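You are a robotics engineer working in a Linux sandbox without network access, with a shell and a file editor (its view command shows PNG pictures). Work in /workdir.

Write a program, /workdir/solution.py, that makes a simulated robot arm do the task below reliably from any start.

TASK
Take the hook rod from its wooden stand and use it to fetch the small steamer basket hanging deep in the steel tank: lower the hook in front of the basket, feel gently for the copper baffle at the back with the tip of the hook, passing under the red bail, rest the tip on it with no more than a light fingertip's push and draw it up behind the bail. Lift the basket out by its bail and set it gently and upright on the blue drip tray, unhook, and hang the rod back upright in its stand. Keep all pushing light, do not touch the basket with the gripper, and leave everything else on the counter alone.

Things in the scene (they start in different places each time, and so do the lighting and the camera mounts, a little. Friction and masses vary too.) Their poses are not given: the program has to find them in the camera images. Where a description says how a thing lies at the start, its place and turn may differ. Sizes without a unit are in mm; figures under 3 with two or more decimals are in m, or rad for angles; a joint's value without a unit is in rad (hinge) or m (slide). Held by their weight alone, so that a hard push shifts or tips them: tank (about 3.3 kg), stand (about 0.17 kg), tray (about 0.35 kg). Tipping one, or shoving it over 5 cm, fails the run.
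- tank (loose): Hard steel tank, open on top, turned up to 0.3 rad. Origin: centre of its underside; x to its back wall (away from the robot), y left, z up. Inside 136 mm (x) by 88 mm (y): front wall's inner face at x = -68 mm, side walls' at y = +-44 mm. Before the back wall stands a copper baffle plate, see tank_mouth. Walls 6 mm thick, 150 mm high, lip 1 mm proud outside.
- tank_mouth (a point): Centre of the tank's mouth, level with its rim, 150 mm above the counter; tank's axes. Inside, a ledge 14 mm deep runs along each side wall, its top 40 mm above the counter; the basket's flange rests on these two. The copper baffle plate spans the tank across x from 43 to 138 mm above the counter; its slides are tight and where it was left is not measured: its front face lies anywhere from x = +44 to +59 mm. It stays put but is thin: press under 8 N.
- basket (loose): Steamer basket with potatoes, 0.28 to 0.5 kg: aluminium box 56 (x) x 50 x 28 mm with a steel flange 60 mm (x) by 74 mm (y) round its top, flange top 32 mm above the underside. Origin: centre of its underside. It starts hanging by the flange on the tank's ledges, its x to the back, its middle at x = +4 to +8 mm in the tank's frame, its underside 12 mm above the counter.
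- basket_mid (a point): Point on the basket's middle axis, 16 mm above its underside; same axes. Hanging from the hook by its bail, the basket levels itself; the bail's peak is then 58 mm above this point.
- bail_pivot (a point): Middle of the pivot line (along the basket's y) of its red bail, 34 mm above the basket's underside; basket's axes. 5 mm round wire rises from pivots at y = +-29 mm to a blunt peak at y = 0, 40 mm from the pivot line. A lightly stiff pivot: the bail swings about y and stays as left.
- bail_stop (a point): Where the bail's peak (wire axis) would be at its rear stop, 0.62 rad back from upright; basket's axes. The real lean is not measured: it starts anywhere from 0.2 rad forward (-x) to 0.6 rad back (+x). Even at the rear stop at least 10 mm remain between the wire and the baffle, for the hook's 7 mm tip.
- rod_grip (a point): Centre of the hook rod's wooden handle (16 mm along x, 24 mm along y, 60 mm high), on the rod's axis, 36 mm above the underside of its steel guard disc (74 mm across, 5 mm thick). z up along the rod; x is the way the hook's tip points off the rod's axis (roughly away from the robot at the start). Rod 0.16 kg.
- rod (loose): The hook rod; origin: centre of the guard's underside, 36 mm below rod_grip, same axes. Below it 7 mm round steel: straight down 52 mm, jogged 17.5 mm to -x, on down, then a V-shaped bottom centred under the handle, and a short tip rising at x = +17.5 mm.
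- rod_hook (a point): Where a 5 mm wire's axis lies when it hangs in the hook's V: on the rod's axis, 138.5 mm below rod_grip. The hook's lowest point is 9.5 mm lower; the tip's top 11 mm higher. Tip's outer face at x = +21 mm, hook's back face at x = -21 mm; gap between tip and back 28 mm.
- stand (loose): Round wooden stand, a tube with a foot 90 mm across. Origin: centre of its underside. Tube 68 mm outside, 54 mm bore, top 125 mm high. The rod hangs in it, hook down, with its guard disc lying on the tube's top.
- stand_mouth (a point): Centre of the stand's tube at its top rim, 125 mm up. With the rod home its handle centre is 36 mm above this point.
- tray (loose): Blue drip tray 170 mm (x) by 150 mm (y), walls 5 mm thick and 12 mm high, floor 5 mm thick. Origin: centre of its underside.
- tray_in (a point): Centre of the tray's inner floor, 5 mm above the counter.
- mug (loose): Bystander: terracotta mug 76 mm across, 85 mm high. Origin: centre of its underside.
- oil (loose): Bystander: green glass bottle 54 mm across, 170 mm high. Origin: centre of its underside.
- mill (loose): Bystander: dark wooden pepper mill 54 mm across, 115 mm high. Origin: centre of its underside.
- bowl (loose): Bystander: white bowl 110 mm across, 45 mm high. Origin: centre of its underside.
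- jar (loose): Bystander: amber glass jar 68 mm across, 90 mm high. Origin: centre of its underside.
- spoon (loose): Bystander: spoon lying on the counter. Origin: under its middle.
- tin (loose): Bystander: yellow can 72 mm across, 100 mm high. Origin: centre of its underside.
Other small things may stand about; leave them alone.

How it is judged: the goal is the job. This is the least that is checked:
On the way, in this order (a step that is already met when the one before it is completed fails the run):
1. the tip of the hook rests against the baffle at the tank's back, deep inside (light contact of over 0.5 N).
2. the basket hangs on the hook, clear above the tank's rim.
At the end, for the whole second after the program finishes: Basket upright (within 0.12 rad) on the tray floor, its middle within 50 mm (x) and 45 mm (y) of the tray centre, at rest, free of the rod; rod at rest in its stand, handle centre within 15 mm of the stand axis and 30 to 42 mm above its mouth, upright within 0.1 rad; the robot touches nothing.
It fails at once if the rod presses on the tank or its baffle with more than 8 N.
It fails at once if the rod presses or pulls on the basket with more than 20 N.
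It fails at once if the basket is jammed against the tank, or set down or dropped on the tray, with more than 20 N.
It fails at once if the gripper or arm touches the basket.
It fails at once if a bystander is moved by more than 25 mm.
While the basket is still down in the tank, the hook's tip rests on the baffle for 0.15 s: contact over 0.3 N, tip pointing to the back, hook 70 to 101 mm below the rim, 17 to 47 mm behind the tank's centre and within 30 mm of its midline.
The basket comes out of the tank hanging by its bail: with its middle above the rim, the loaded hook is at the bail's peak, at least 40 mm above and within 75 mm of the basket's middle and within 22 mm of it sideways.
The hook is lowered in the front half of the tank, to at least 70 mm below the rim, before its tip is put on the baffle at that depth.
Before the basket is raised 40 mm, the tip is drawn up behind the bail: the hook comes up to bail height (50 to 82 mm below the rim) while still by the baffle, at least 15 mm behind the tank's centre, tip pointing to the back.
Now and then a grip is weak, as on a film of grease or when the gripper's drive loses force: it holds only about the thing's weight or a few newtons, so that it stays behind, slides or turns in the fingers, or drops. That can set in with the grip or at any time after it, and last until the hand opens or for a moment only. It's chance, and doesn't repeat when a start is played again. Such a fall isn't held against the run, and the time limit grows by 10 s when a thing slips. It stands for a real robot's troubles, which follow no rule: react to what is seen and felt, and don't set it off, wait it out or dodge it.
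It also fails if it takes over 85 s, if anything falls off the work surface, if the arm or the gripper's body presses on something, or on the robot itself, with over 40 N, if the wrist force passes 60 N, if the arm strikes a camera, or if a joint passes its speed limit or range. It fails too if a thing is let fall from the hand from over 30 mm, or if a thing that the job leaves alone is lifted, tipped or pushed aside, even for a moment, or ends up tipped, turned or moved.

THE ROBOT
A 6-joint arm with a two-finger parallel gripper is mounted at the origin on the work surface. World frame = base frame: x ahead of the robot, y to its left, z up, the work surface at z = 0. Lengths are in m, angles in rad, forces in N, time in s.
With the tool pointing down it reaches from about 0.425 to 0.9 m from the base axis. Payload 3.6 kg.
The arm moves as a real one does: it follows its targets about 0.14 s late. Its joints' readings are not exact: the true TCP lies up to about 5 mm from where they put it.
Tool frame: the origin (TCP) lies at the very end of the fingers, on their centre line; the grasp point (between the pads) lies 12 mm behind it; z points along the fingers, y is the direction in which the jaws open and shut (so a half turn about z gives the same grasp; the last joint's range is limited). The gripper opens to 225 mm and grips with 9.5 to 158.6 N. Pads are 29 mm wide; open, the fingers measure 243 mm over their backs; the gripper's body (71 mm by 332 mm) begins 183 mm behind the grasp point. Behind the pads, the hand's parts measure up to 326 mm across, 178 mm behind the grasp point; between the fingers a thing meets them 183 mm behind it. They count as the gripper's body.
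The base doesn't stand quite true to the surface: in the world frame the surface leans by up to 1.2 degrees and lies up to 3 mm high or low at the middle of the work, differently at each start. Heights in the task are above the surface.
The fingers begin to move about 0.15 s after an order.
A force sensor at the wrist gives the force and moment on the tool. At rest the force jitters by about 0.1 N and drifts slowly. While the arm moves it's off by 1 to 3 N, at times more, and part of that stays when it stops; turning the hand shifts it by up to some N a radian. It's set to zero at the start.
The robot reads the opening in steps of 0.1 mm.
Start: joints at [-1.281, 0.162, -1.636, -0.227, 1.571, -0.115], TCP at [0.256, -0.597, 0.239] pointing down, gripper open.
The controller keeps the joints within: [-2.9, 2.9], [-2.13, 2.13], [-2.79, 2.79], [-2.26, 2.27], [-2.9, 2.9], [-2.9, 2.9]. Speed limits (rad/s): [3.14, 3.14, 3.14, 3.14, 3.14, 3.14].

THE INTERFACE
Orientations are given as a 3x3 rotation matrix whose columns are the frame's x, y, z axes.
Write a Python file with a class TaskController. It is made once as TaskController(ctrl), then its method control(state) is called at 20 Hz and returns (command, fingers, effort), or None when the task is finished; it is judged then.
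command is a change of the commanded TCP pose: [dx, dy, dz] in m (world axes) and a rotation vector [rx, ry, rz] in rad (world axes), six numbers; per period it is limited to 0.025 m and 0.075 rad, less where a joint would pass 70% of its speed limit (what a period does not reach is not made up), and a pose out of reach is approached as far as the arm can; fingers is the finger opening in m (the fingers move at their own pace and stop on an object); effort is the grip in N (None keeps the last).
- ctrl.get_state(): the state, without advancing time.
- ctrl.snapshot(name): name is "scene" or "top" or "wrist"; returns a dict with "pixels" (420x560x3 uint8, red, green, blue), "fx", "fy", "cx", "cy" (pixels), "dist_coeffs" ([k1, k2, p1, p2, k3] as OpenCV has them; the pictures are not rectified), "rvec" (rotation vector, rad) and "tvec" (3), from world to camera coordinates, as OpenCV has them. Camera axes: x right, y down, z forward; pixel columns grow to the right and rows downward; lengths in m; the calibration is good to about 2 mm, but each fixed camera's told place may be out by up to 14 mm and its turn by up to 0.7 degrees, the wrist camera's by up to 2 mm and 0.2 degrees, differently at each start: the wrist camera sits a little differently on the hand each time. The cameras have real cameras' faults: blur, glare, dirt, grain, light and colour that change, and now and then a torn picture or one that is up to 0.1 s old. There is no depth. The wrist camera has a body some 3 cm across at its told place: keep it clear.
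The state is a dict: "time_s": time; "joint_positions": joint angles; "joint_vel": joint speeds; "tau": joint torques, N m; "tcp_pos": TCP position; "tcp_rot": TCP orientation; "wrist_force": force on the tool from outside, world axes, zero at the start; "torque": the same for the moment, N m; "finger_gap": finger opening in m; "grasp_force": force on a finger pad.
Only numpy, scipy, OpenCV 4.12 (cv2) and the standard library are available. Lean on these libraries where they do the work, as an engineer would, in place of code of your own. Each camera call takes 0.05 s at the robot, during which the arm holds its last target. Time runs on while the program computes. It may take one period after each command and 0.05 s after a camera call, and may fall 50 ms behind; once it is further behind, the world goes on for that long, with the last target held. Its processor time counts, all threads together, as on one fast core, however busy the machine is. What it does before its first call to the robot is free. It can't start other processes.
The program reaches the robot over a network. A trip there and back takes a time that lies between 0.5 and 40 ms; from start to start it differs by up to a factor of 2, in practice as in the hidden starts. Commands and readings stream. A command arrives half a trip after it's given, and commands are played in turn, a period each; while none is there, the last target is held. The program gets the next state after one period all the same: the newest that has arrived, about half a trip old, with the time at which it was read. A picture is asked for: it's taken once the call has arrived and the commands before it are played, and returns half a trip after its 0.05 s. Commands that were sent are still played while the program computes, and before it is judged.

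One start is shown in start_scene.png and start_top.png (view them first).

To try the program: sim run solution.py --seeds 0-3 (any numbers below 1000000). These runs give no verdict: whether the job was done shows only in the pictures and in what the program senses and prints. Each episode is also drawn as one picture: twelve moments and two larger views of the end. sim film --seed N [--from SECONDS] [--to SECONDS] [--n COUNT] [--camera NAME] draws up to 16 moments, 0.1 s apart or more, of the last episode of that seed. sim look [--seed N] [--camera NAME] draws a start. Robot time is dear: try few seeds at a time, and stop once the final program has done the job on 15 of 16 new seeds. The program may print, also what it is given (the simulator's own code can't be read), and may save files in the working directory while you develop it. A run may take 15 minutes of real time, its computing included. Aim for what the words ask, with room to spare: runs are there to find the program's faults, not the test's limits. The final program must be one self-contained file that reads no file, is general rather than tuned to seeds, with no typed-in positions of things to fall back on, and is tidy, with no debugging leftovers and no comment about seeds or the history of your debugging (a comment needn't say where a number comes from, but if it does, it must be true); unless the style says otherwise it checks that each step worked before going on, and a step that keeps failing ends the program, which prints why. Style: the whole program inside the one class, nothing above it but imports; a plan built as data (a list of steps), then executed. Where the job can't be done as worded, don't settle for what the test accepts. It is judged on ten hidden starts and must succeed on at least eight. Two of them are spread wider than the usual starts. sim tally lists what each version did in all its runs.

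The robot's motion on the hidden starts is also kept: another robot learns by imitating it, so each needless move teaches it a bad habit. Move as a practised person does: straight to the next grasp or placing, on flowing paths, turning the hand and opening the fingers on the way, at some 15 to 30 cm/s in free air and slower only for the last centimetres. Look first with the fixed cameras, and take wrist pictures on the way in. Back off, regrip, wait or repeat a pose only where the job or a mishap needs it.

View /workdir/start_scene.png

View /workdir/start_top.png

```bash
cd /workdir; ls -la; sim --help; sim run --help; sim look --help; sim film --help; nproc; python3 -c "import cv2,scipy,numpy;print(cv2.__version__,scipy.__version__,numpy.__version__)"; python3 -c "import matplotlib"
```

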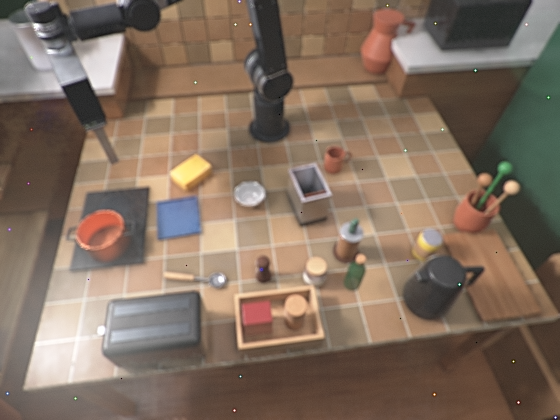

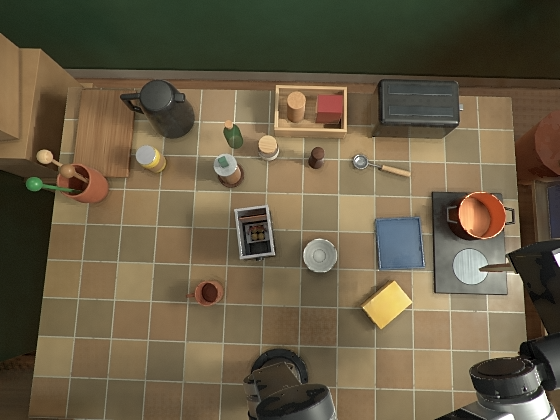

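```text
total 620
drwxr-xr-x  3 agent agent   4096 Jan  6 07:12 .
drwxr-xr-x 23 root  root    4096 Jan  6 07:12 ..
drwxr-xr-x  2 agent agent   4096 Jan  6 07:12 pics
-rw-r--r--  1 agent agent 315989 Jan  1  1970 start_scene.png
-rw-r--r--  1 agent agent 301784 Jan  1  1970 start_top.png
usage: sim [-h] {run,look,film,tally} ...

positional arguments:
  {run,look,film,tally}

options:
  -h, --help            show this help message and exit
usage: sim run [-h] [--seeds SEEDS] [--film] program

positional arguments:
  program

options:
  -h, --help     show this help message and exit
  --seeds SEEDS
  --film
usage: sim look [-h] [--seed SEED] [--camera CAMERA]

options:
  -h, --help       show this help message and exit
  --seed SEED
  --camera CAMERA
usage: sim film [-h] [--seed SEED] [--from START] [--to STOP] [--n N]
                [--camera CAMERA]

options:
  -h, --help       show this help message and exit
  --seed SEED
  --from START
  --to STOP
  --n N
  --camera CAMERA
4
4.12.0 1.16.1 2.3.5
Traceback (most recent call last):
  File "<string>", line 1, in <module>
    import matplotlib
ModuleNotFoundError: No module named 'matplotlib'
```

```bash
cd /workdir; mkdir -p d; cat > probe.py <<'E'
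import numpy as np, pickle, time, os
class TaskController:
    def __init__(s, ctrl):
        s.c=ctrl
    def control(s, st):
        out={n:s.c.snapshot(n) for n in ("scene","top","wrist")}
        out['top2']=s.c.snapshot('top')
        out['st']=s.c.get_state()
        k=len([f for f in os.listdir('/workdir/d') if f.startswith('p')])
        pickle.dump(out,open(f'/workdir/d/p{k}.pkl','wb'))
        np.set_printoptions(precision=4,suppress=True)
        print(k,out['st'])
        for n in ("scene","top","wrist"): print(n,{a:b for a,b in out[n].items() if a!='pixels'})
        return None
E
time sim run probe.py --seeds 0-0; ls d pics; sim look --seed 1; sim look --seed 1 --camera wrist
```

```text
seed 0: ran (1.64 s)
  peaks (forces smoothed over 0.04 s; joint_speed as a share of its limit): {'wrist_N': 0.3, 'joint_speed': 0.0}
  printed:
    0 {'time_s': 0.325, 'joint_positions': array([-1.2813,  0.1618, -1.6363, -0.2264,  1.5708, -0.1153]), 'joint_vel': array([-0.0005, -0.0011,  0.0003,  0.001 ,  0.0002, -0.0008]), 'tau': array([ -0.2334, -50.3054,  40.8199, -11.0879,  -0.0017,  -0.0001]), 'tcp_pos': array([ 0.2559, -0.5972,  0.238 ]), 'tcp_rot': array([[ 0.3938, -0.9192, -0.0002],
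           [-0.9192, -0.3938,  0.0009],
           [-0.0009, -0.0001, -1.    ]]), 'wrist_force': array([0.0026, 0.0166, 0.216 ]), 'torque': array([ 0.0007, -0.0041, -0.0069]), 'grasp_force': 0.0, 'finger_gap': 0.224802}
    scene {'fx': 379.93375, 'fy': 379.435, 'cx': 279.43, 'cy': 208.17, 'dist_coeffs': array([-0.0513,  0.063 , -0.0003,  0.0013, -0.0217]), 'rvec': array([ 1.9826,  1.6237, -0.5359]), 'tvec': array([-0.0913, -0.3337,  1.6873])}
    top {'fx': 378.0991666666667, 'fy': 377.6208333333334, 'cx': 283.57166666666666, 'cy': 209.75083333333333, 'dist_coeffs': array([-0.0562,  0.0644,  0.0006,  0.0008, -0.0208]), 'rvec': array([ 2.1282, -2.1193,  0.1759]), 'tvec': array([-0.0198,  0.5522,  1.181 ])}
    wrist {'fx': 369.36666666666673, 'fy': 369.36666666666673, 'cx': 276.93333333333334, 'cy': 209.61666666666667, 'dist_coeffs': array([0.043, 0.   , 0.   , 0.   , 0.   ]), 'rvec': array([-0.6157,  3.0102,  0.3608]), 'tvec': array([0.0091, 0.5998, 0.6932])}
1 run
d:
p0.pkl

pics:
picture: /workdir/pics/look_1.png
picture: /workdir/pics/look_2.png

real	0m7.189s
user	0m0.045s
sys	0m0.012s
```

```bash
cd /workdir; cat > v.py <<'E'
import pickle,cv2,numpy as np
np.set_printoptions(precision=4,suppress=True)
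d=pickle.load(open('d/p0.pkl','rb'))
for n in ('scene','top','wrist'):
    s=d[n];R=cv2.Rodrigues(s['rvec'])[0];C=-R.T@s['tvec'];print(n,C,R.T)
    if n=='wrist':
        T=d['st']['tcp_rot'];print(T.T@(C-d['st']['tcp_pos']),T.T@R.T)
cv2.imwrite('v.png',np.vstack([np.hstack([d[n]['pixels'] for n in ('scene','top')]),np.hstack([d[n]['pixels'] for n in ('wrist','top2')])])[...,::-1])
E
python3 v.py; time sim run probe.py --seeds 1-11 | grep -c seed; ls pics
```

View /workdir/v.png

View /workdir/pics/look_1.png

```text
scene [ 1.2881 -0.1992  1.1259] [[ 0.2041  0.7741 -0.5993]
 [ 0.9787 -0.1483  0.1417]
 [ 0.0208 -0.6155 -0.7879]]
top [ 0.3361 -0.032   1.2594] [[ 0.0052 -0.9844  0.1758]
 [-0.9999 -0.0032  0.0118]
 [-0.0111 -0.1758 -0.9844]]
wrist [ 0.3016 -0.683   0.5318] [[-0.9197 -0.3815 -0.093 ]
 [-0.3927  0.8936  0.2173]
 [ 0.0002  0.2364 -0.9717]]
[ 0.0966 -0.0082 -0.2938] [[-0.0012 -0.9719 -0.2355]
 [ 1.     -0.0013  0.0001]
 [-0.0004 -0.2355  0.9719]]
11
look_1.png
look_2.png

real	0m24.514s
user	0m0.046s
sys	0m0.011s
```

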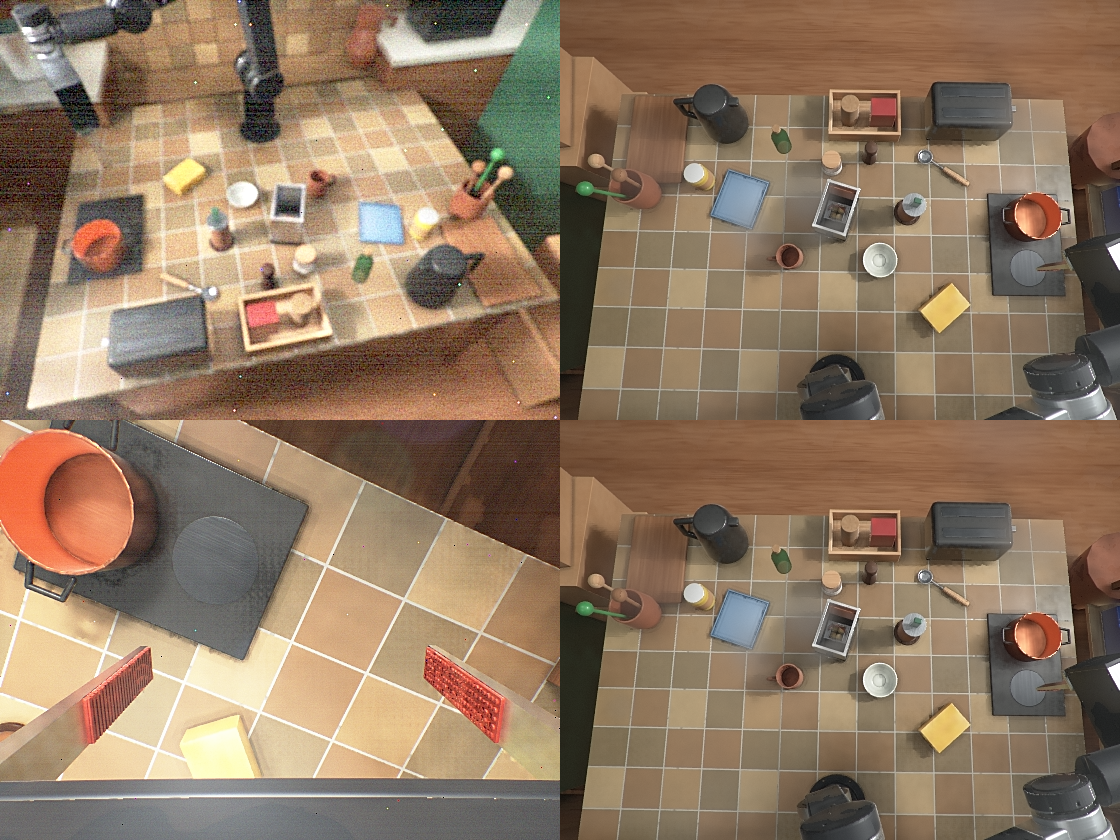

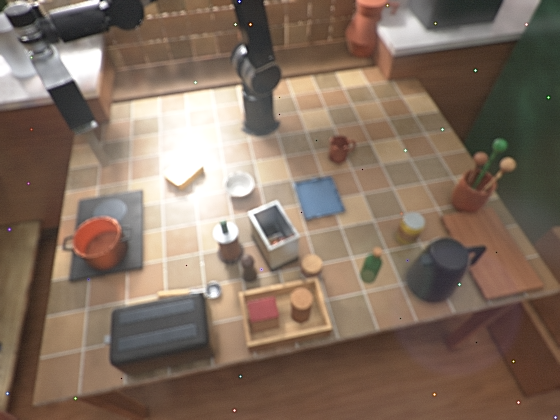

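```bash
cd /workdir; cat > v.py <<'E'
import pickle,cv2,numpy as np
np.set_printoptions(precision=4,suppress=True)
ims=[];im2=[]
for k in range(12):
    d=pickle.load(open(f'd/p{k}.pkl','rb'))
    ims.append(cv2.resize(d['top']['pixels'][100:330,100:440],None,fx=1.7,fy=1.7,interpolation=cv2.INTER_CUBIC))
    im2.append(cv2.resize(d['scene']['pixels'][100:330,120:460],None,fx=1.7,fy=1.7,interpolation=cv2.INTER_CUBIC))
    for n in ('scene','top','wrist'):
        s=d[n];R=cv2.Rodrigues(s['rvec'])[0];C=-R.T@s['tvec']
        if n=='wrist':
            T=d['st']['tcp_rot'];print(T.T@(C-d['st']['tcp_pos']),cv2.Rodrigues(T.T@R.T)[0].ravel())
        else: print(C,end=' ')
for f,i in (('v.png',ims),('v2.png',im2)):
  cv2.imwrite(f,np.vstack([np.hstack(i[j:j+3]) for j in range(0,12,3)])[...,::-1])
E
python3 v.py
```

View /workdir/v.png

View /workdir/v2.png

```text
[ 1.2881 -0.1992  1.1259] [ 0.3361 -0.032   1.2594] [ 0.0966 -0.0082 -0.2938] [-0.1868 -0.1865  1.564 ]
[ 1.2937 -0.1624  1.1059] [0.3455 0.0071 1.2355] [ 0.0966 -0.0082 -0.2938] [-0.1868 -0.1865  1.564 ]
[ 1.2551 -0.1588  1.1247] [ 0.3327 -0.0371  1.2674] [ 0.0966 -0.0082 -0.2938] [-0.1868 -0.1865  1.564 ]
[ 1.2537 -0.1694  1.1119] [ 0.3256 -0.044   1.2408] [ 0.0966 -0.0082 -0.2938] [-0.1868 -0.1865  1.5641]
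[ 1.313  -0.1603  1.1089] [ 0.3582 -0.0202  1.2578] [ 0.0966 -0.0082 -0.2938] [-0.1867 -0.1865  1.564 ]
[ 1.3041 -0.1796  1.1148] [ 0.3336 -0.0395  1.2615] [ 0.0966 -0.0082 -0.2938] [-0.1868 -0.1865  1.564 ]
[ 1.3077 -0.1559  1.1203] [ 0.339  -0.0153  1.2404] [ 0.0966 -0.0082 -0.2938] [-0.1868 -0.1865  1.564 ]
[ 1.2504 -0.1915  1.101 ] [ 0.2963 -0.0395  1.2418] [ 0.0966 -0.0083 -0.2938] [-0.1868 -0.1865  1.564 ]
[ 1.2994 -0.141   1.1088] [ 0.3379 -0.0051  1.2745] [ 0.0967 -0.0082 -0.2938] [-0.1868 -0.1865  1.5641]
[ 1.2691 -0.1543  1.1155] [ 0.3659 -0.0093  1.2548] [ 0.0966 -0.0082 -0.2938] [-0.1868 -0.1865  1.5641]
[ 1.3133 -0.1745  1.0907] [ 0.3433 -0.0389  1.2589] [ 0.0966 -0.0082 -0.2938] [-0.1868 -0.1865  1.564 ]
[ 1.2594 -0.1622  1.1313] [ 0.3264 -0.0082  1.2655] [ 0.0967 -0.0082 -0.2938] [-0.1868 -0.1865  1.564 ]
```

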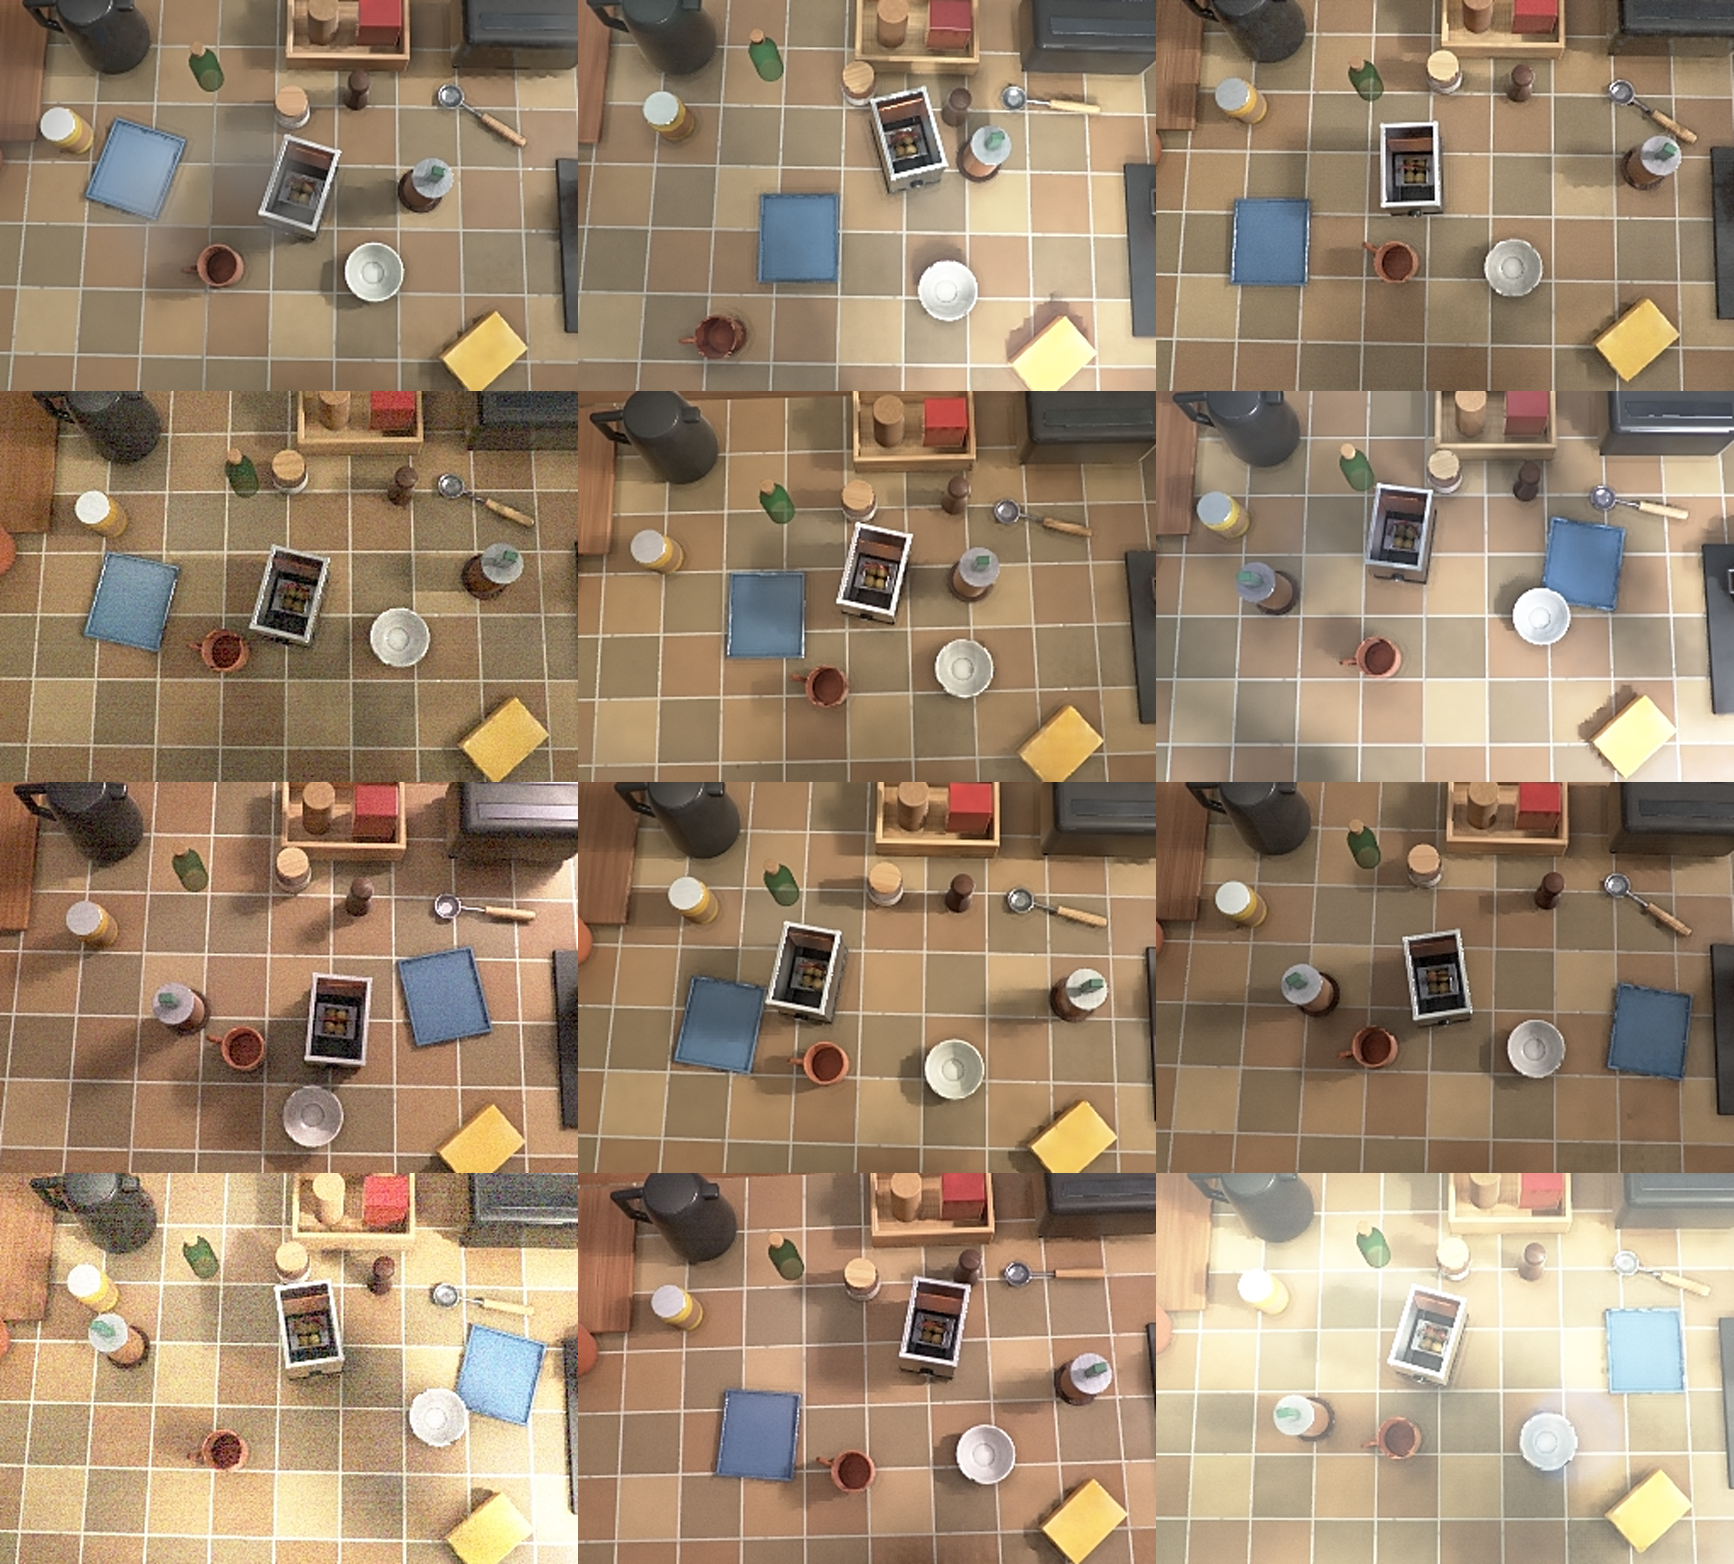

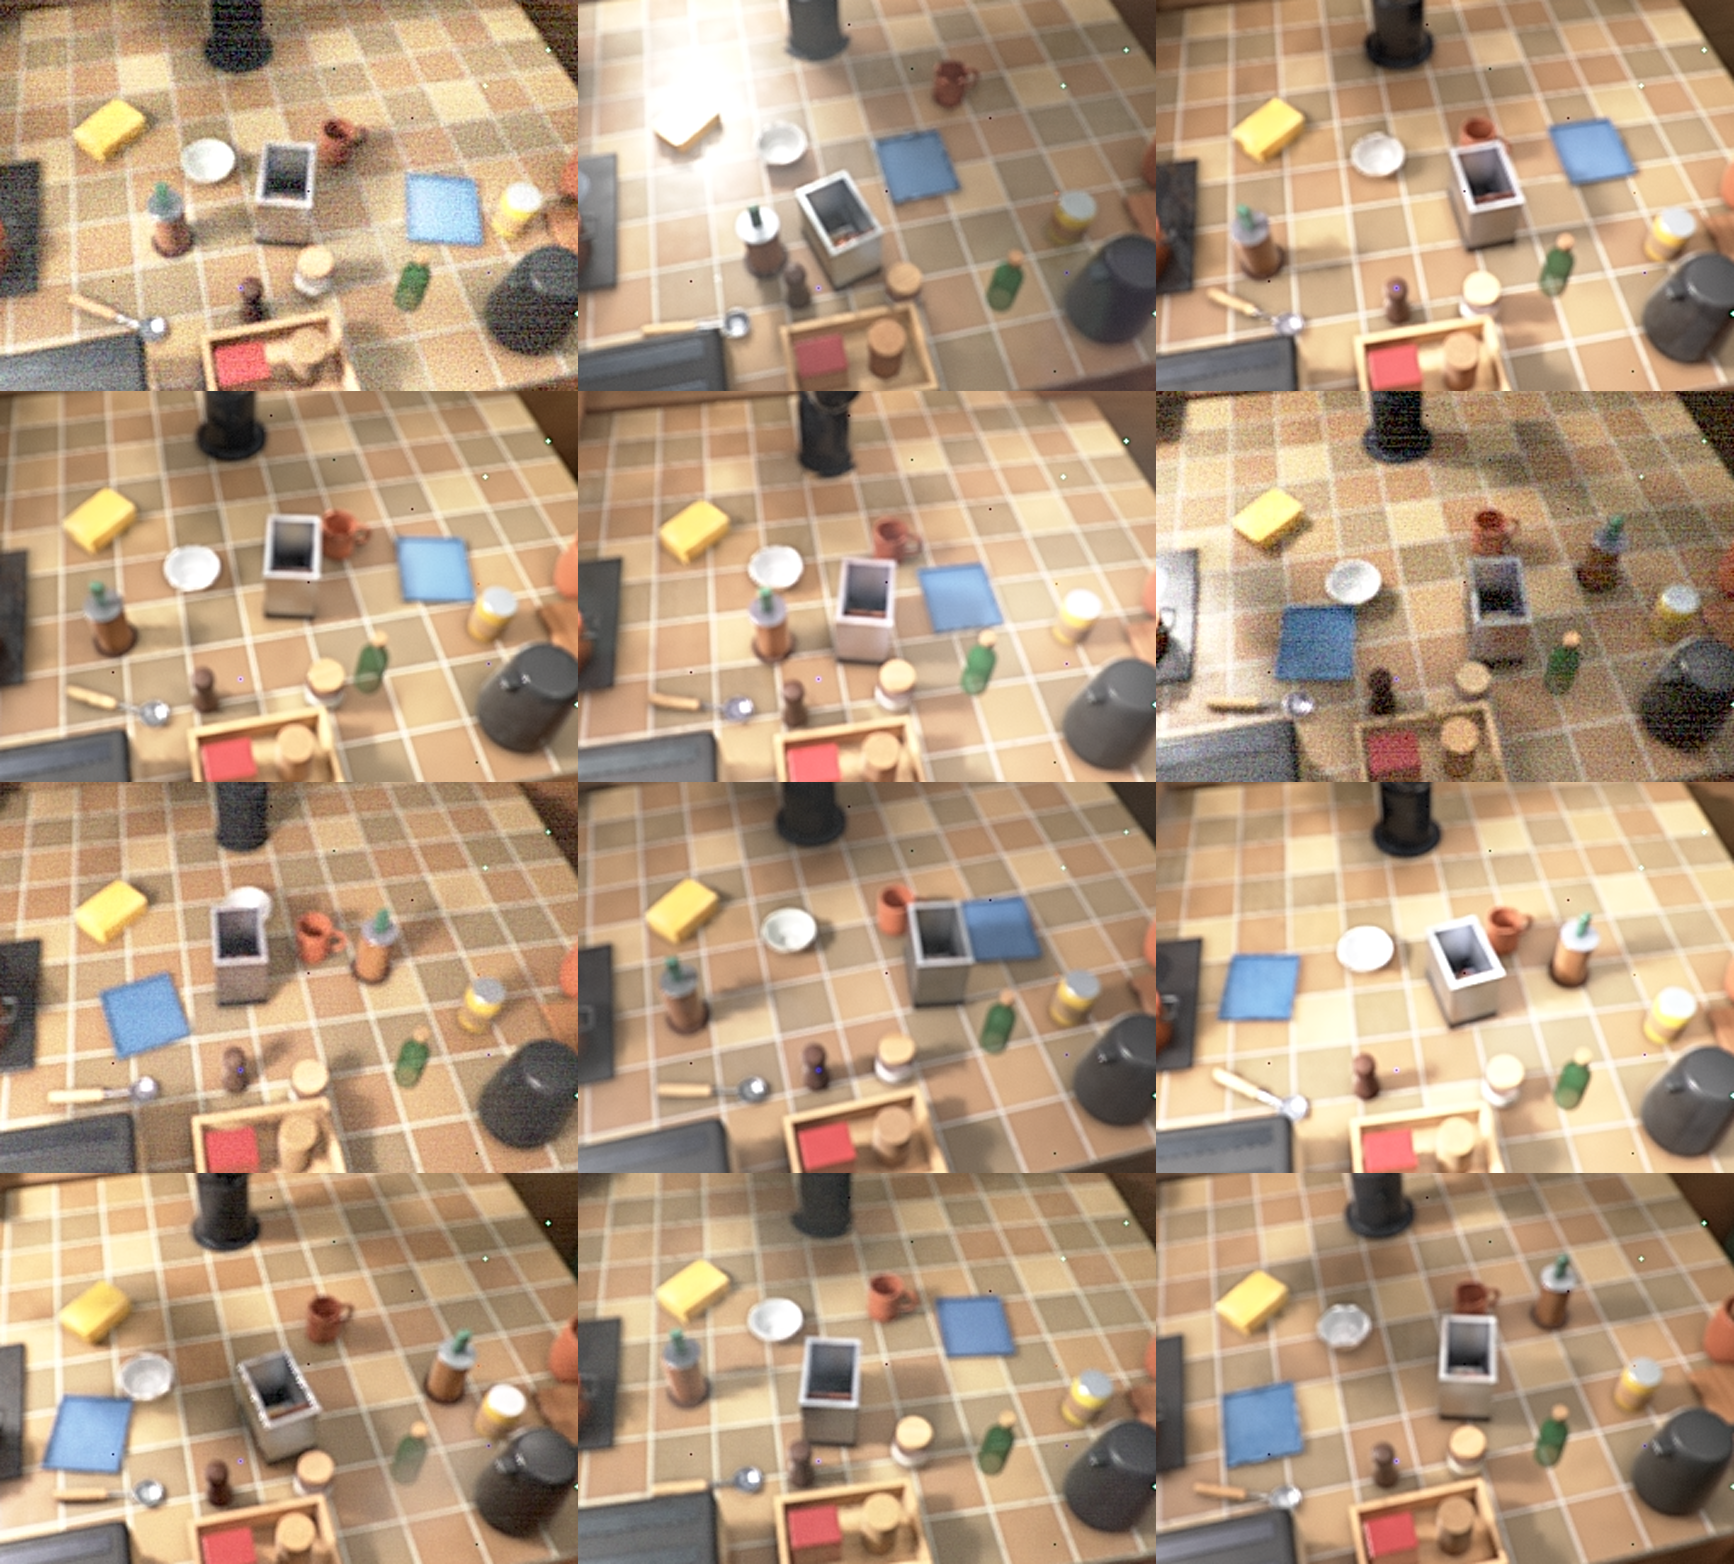

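```bash
cd /workdir; cat > coarse.py <<'E'
import pickle,cv2,numpy as np,time,glob
np.set_printoptions(precision=3,suppress=True,linewidth=150)
def project(s,P):
    R=cv2.Rodrigues(np.asarray(s['rvec'],float))[0]
    c=P@R.T+s['tvec']; x=c[...,0]/c[...,2]; y=c[...,1]/c[...,2]
    k1,k2,p1,p2,k3=s['dist_coeffs']; r=x*x+y*y; g=1+r*(k1+r*(k2+r*k3))
    return np.stack([s['fx']*(x*g+2*p1*x*y+p2*(r+2*x*x))+s['cx'], s['fy']*(y*g+p1*(r+2*y*y)+2*p2*x*y)+s['cy']],-1)
RES=.003
X,Y=np.meshgrid(np.arange(.28,.98,RES),np.arange(-.6,.6,RES),indexing='ij')
def ortho(s,img,z):
    uv=project(s,np.stack([X,Y,np.full_like(X,z)],-1)).astype(np.float32)
    return cv2.remap(img,uv,None,cv2.INTER_LINEAR,borderMode=cv2.BORDER_REPLICATE)
g=np.arange(-40,41)*RES; U,V=np.meshgrid(g,g,indexing='ij')
def box(hx,hy,a):
    u=U*np.cos(a)+V*np.sin(a); v=-U*np.sin(a)+V*np.cos(a)
    return np.clip(.5-np.maximum(abs(u)-hx,abs(v)-hy)/RES,0,1)
def disc(r): return np.clip(.5-(np.hypot(U,V)-r)/RES,0,1)
def mean(img,k): return cv2.filter2D(img,-1,(k/k.sum()).astype(np.float32))
def peaks(sc):
    i=np.unravel_index(sc.argmax(),sc.shape); s2=sc.copy(); s2[np.hypot(X-X[i],Y-Y[i])<.06]=-9
    return np.array([X[i],Y[i],sc[i],s2.max()])
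for f in range(len(glob.glob('d/p*.pkl'))):
    s=pickle.load(open(f'd/p{f}.pkl','rb'))['top']; t=time.process_time()
    im=cv2.GaussianBlur(s['pixels'].astype(np.float32),(0,0),.6)
    L=np.log(im+20)
    grey=ortho(s,L.mean(2),.15)
    best=None
    for a in np.arange(-.5,.51,.1):
        sc=mean(grey,(box(.075,.051,a)-box(.068,.044,a))/(box(.075,.051,a)-box(.068,.044,a)).sum())-.5*mean(grey,box(.066,.042,a)-box(.054,.030,a))-.5*mean(grey,box(.083,.059,a)-box(.077,.053,a))
        p=peaks(sc)
        if best is None or p[2]>best[0][2]: best=(p,a)
    blue=L[...,2]-L[...,0]; blue-=np.median(blue)
    green=L[...,1]-L[...,0]; green-=np.median(green)
    b=ortho(s,blue,.008)
    tr=peaks(mean(b,disc(.075))-mean(b,disc(.12)-disc(.105)))
    gr=ortho(s,green,.18); bd=ortho(s,blue,.13); gd=ortho(s,green,.13)
    h=mean(gr,disc(.01))-mean(gr,disc(.03)-disc(.02))
    dd=mean(bd,disc(.034)-disc(.02))-mean(bd,disc(.05)-disc(.04))
    # shift disc map to the handle's
    R=cv2.Rodrigues(s['rvec'])[0]
    print(f,'tank',best[0],round(best[1],2),'tray',tr,'h',peaks(h),'d',peaks(dd),'both',peaks(np.minimum(h,dd)),round(time.process_time()-t,2))
E
python3 coarse.py
```

```text
0 tank [0.544 0.003 0.514 0.197] -0.3 tray [0.604 0.342 0.488 0.286] h [0.754 0.165 0.256 0.228] d [0.655 0.456 0.333 0.326] both [ 0.559 -0.234  0.205  0.19 ] 0.53
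1 tank [ 0.628 -0.045  0.516  0.233] 0.3 tray [0.451 0.156 0.623 0.314] h [0.757 0.21  0.299 0.248] d [0.67  0.399 0.304 0.299] both [ 0.613 -0.195  0.205  0.178] 0.47
2 tank [0.55  0.075 0.647 0.281] 0.1 tray [0.418 0.363 0.656 0.346] h [ 0.577 -0.378  0.232  0.231] d [0.682 0.417 0.352 0.33 ] both [ 0.577 -0.378  0.232  0.172] 0.31
3 tank [0.505 0.045 0.61  0.22 ] -0.2 tray [0.514 0.372 0.628 0.339] h [0.721 0.123 0.304 0.216] d [0.67  0.417 0.393 0.389] both [ 0.559 -0.327  0.216  0.171] 0.31
4 tank [0.562 0.003 0.689 0.275] -0.3 tray [0.499 0.225 0.604 0.315] h [0.691 0.165 0.337 0.208] d [ 0.562 -0.183  0.342  0.341] both [ 0.565 -0.183  0.208  0.159] 0.34
5 tank [0.619 0.093 0.472 0.237] -0.1 tray [ 0.574 -0.255  0.607  0.338] h [0.526 0.357 0.262 0.206] d [0.667 0.441 0.361 0.313] both [0.526 0.357 0.262 0.173] 0.31
6 tank [ 0.46  -0.072  0.727  0.348] -0.1 tray [ 0.523 -0.285  0.642  0.324] h [ 0.928 -0.309  0.241  0.237] d [0.634 0.387 0.366 0.364] both [0.484 0.216 0.225 0.221] 0.29
7 tank [0.532 0.15  0.706 0.243] -0.2 tray [0.439 0.333 0.612 0.335] h [ 0.478 -0.54   0.277  0.259] d [0.67  0.384 0.362 0.338] both [ 0.511 -0.348  0.192  0.171] 0.3
8 tank [0.52  0.036 0.727 0.298] 0.2 tray [ 0.436 -0.381  0.643  0.323] h [0.76  0.168 0.252 0.207] d [0.661 0.423 0.372 0.347] both [0.502 0.282 0.201 0.169] 0.31
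9 tank [0.622 0.009 0.529 0.181] 0.2 tray [ 0.565 -0.372  0.505  0.218] h [0.607 0.372 0.251 0.235] d [0.604 0.369 0.426 0.331] both [0.607 0.372 0.251 0.177] 0.3
10 tank [ 0.601 -0.072  0.761  0.277] -0.2 tray [0.418 0.279 0.64  0.326] h [ 0.523 -0.522  0.261  0.248] d [ 0.499 -0.339  0.385  0.36 ] both [ 0.502 -0.342  0.205  0.177] 0.3
11 tank [0.55  0.075 0.213 0.082] -0.3 tray [ 0.538 -0.348  0.33   0.158] h [0.403 0.318 0.169 0.158] d [0.4   0.312 0.211 0.168] both [0.403 0.318 0.169 0.095] 0.3
```

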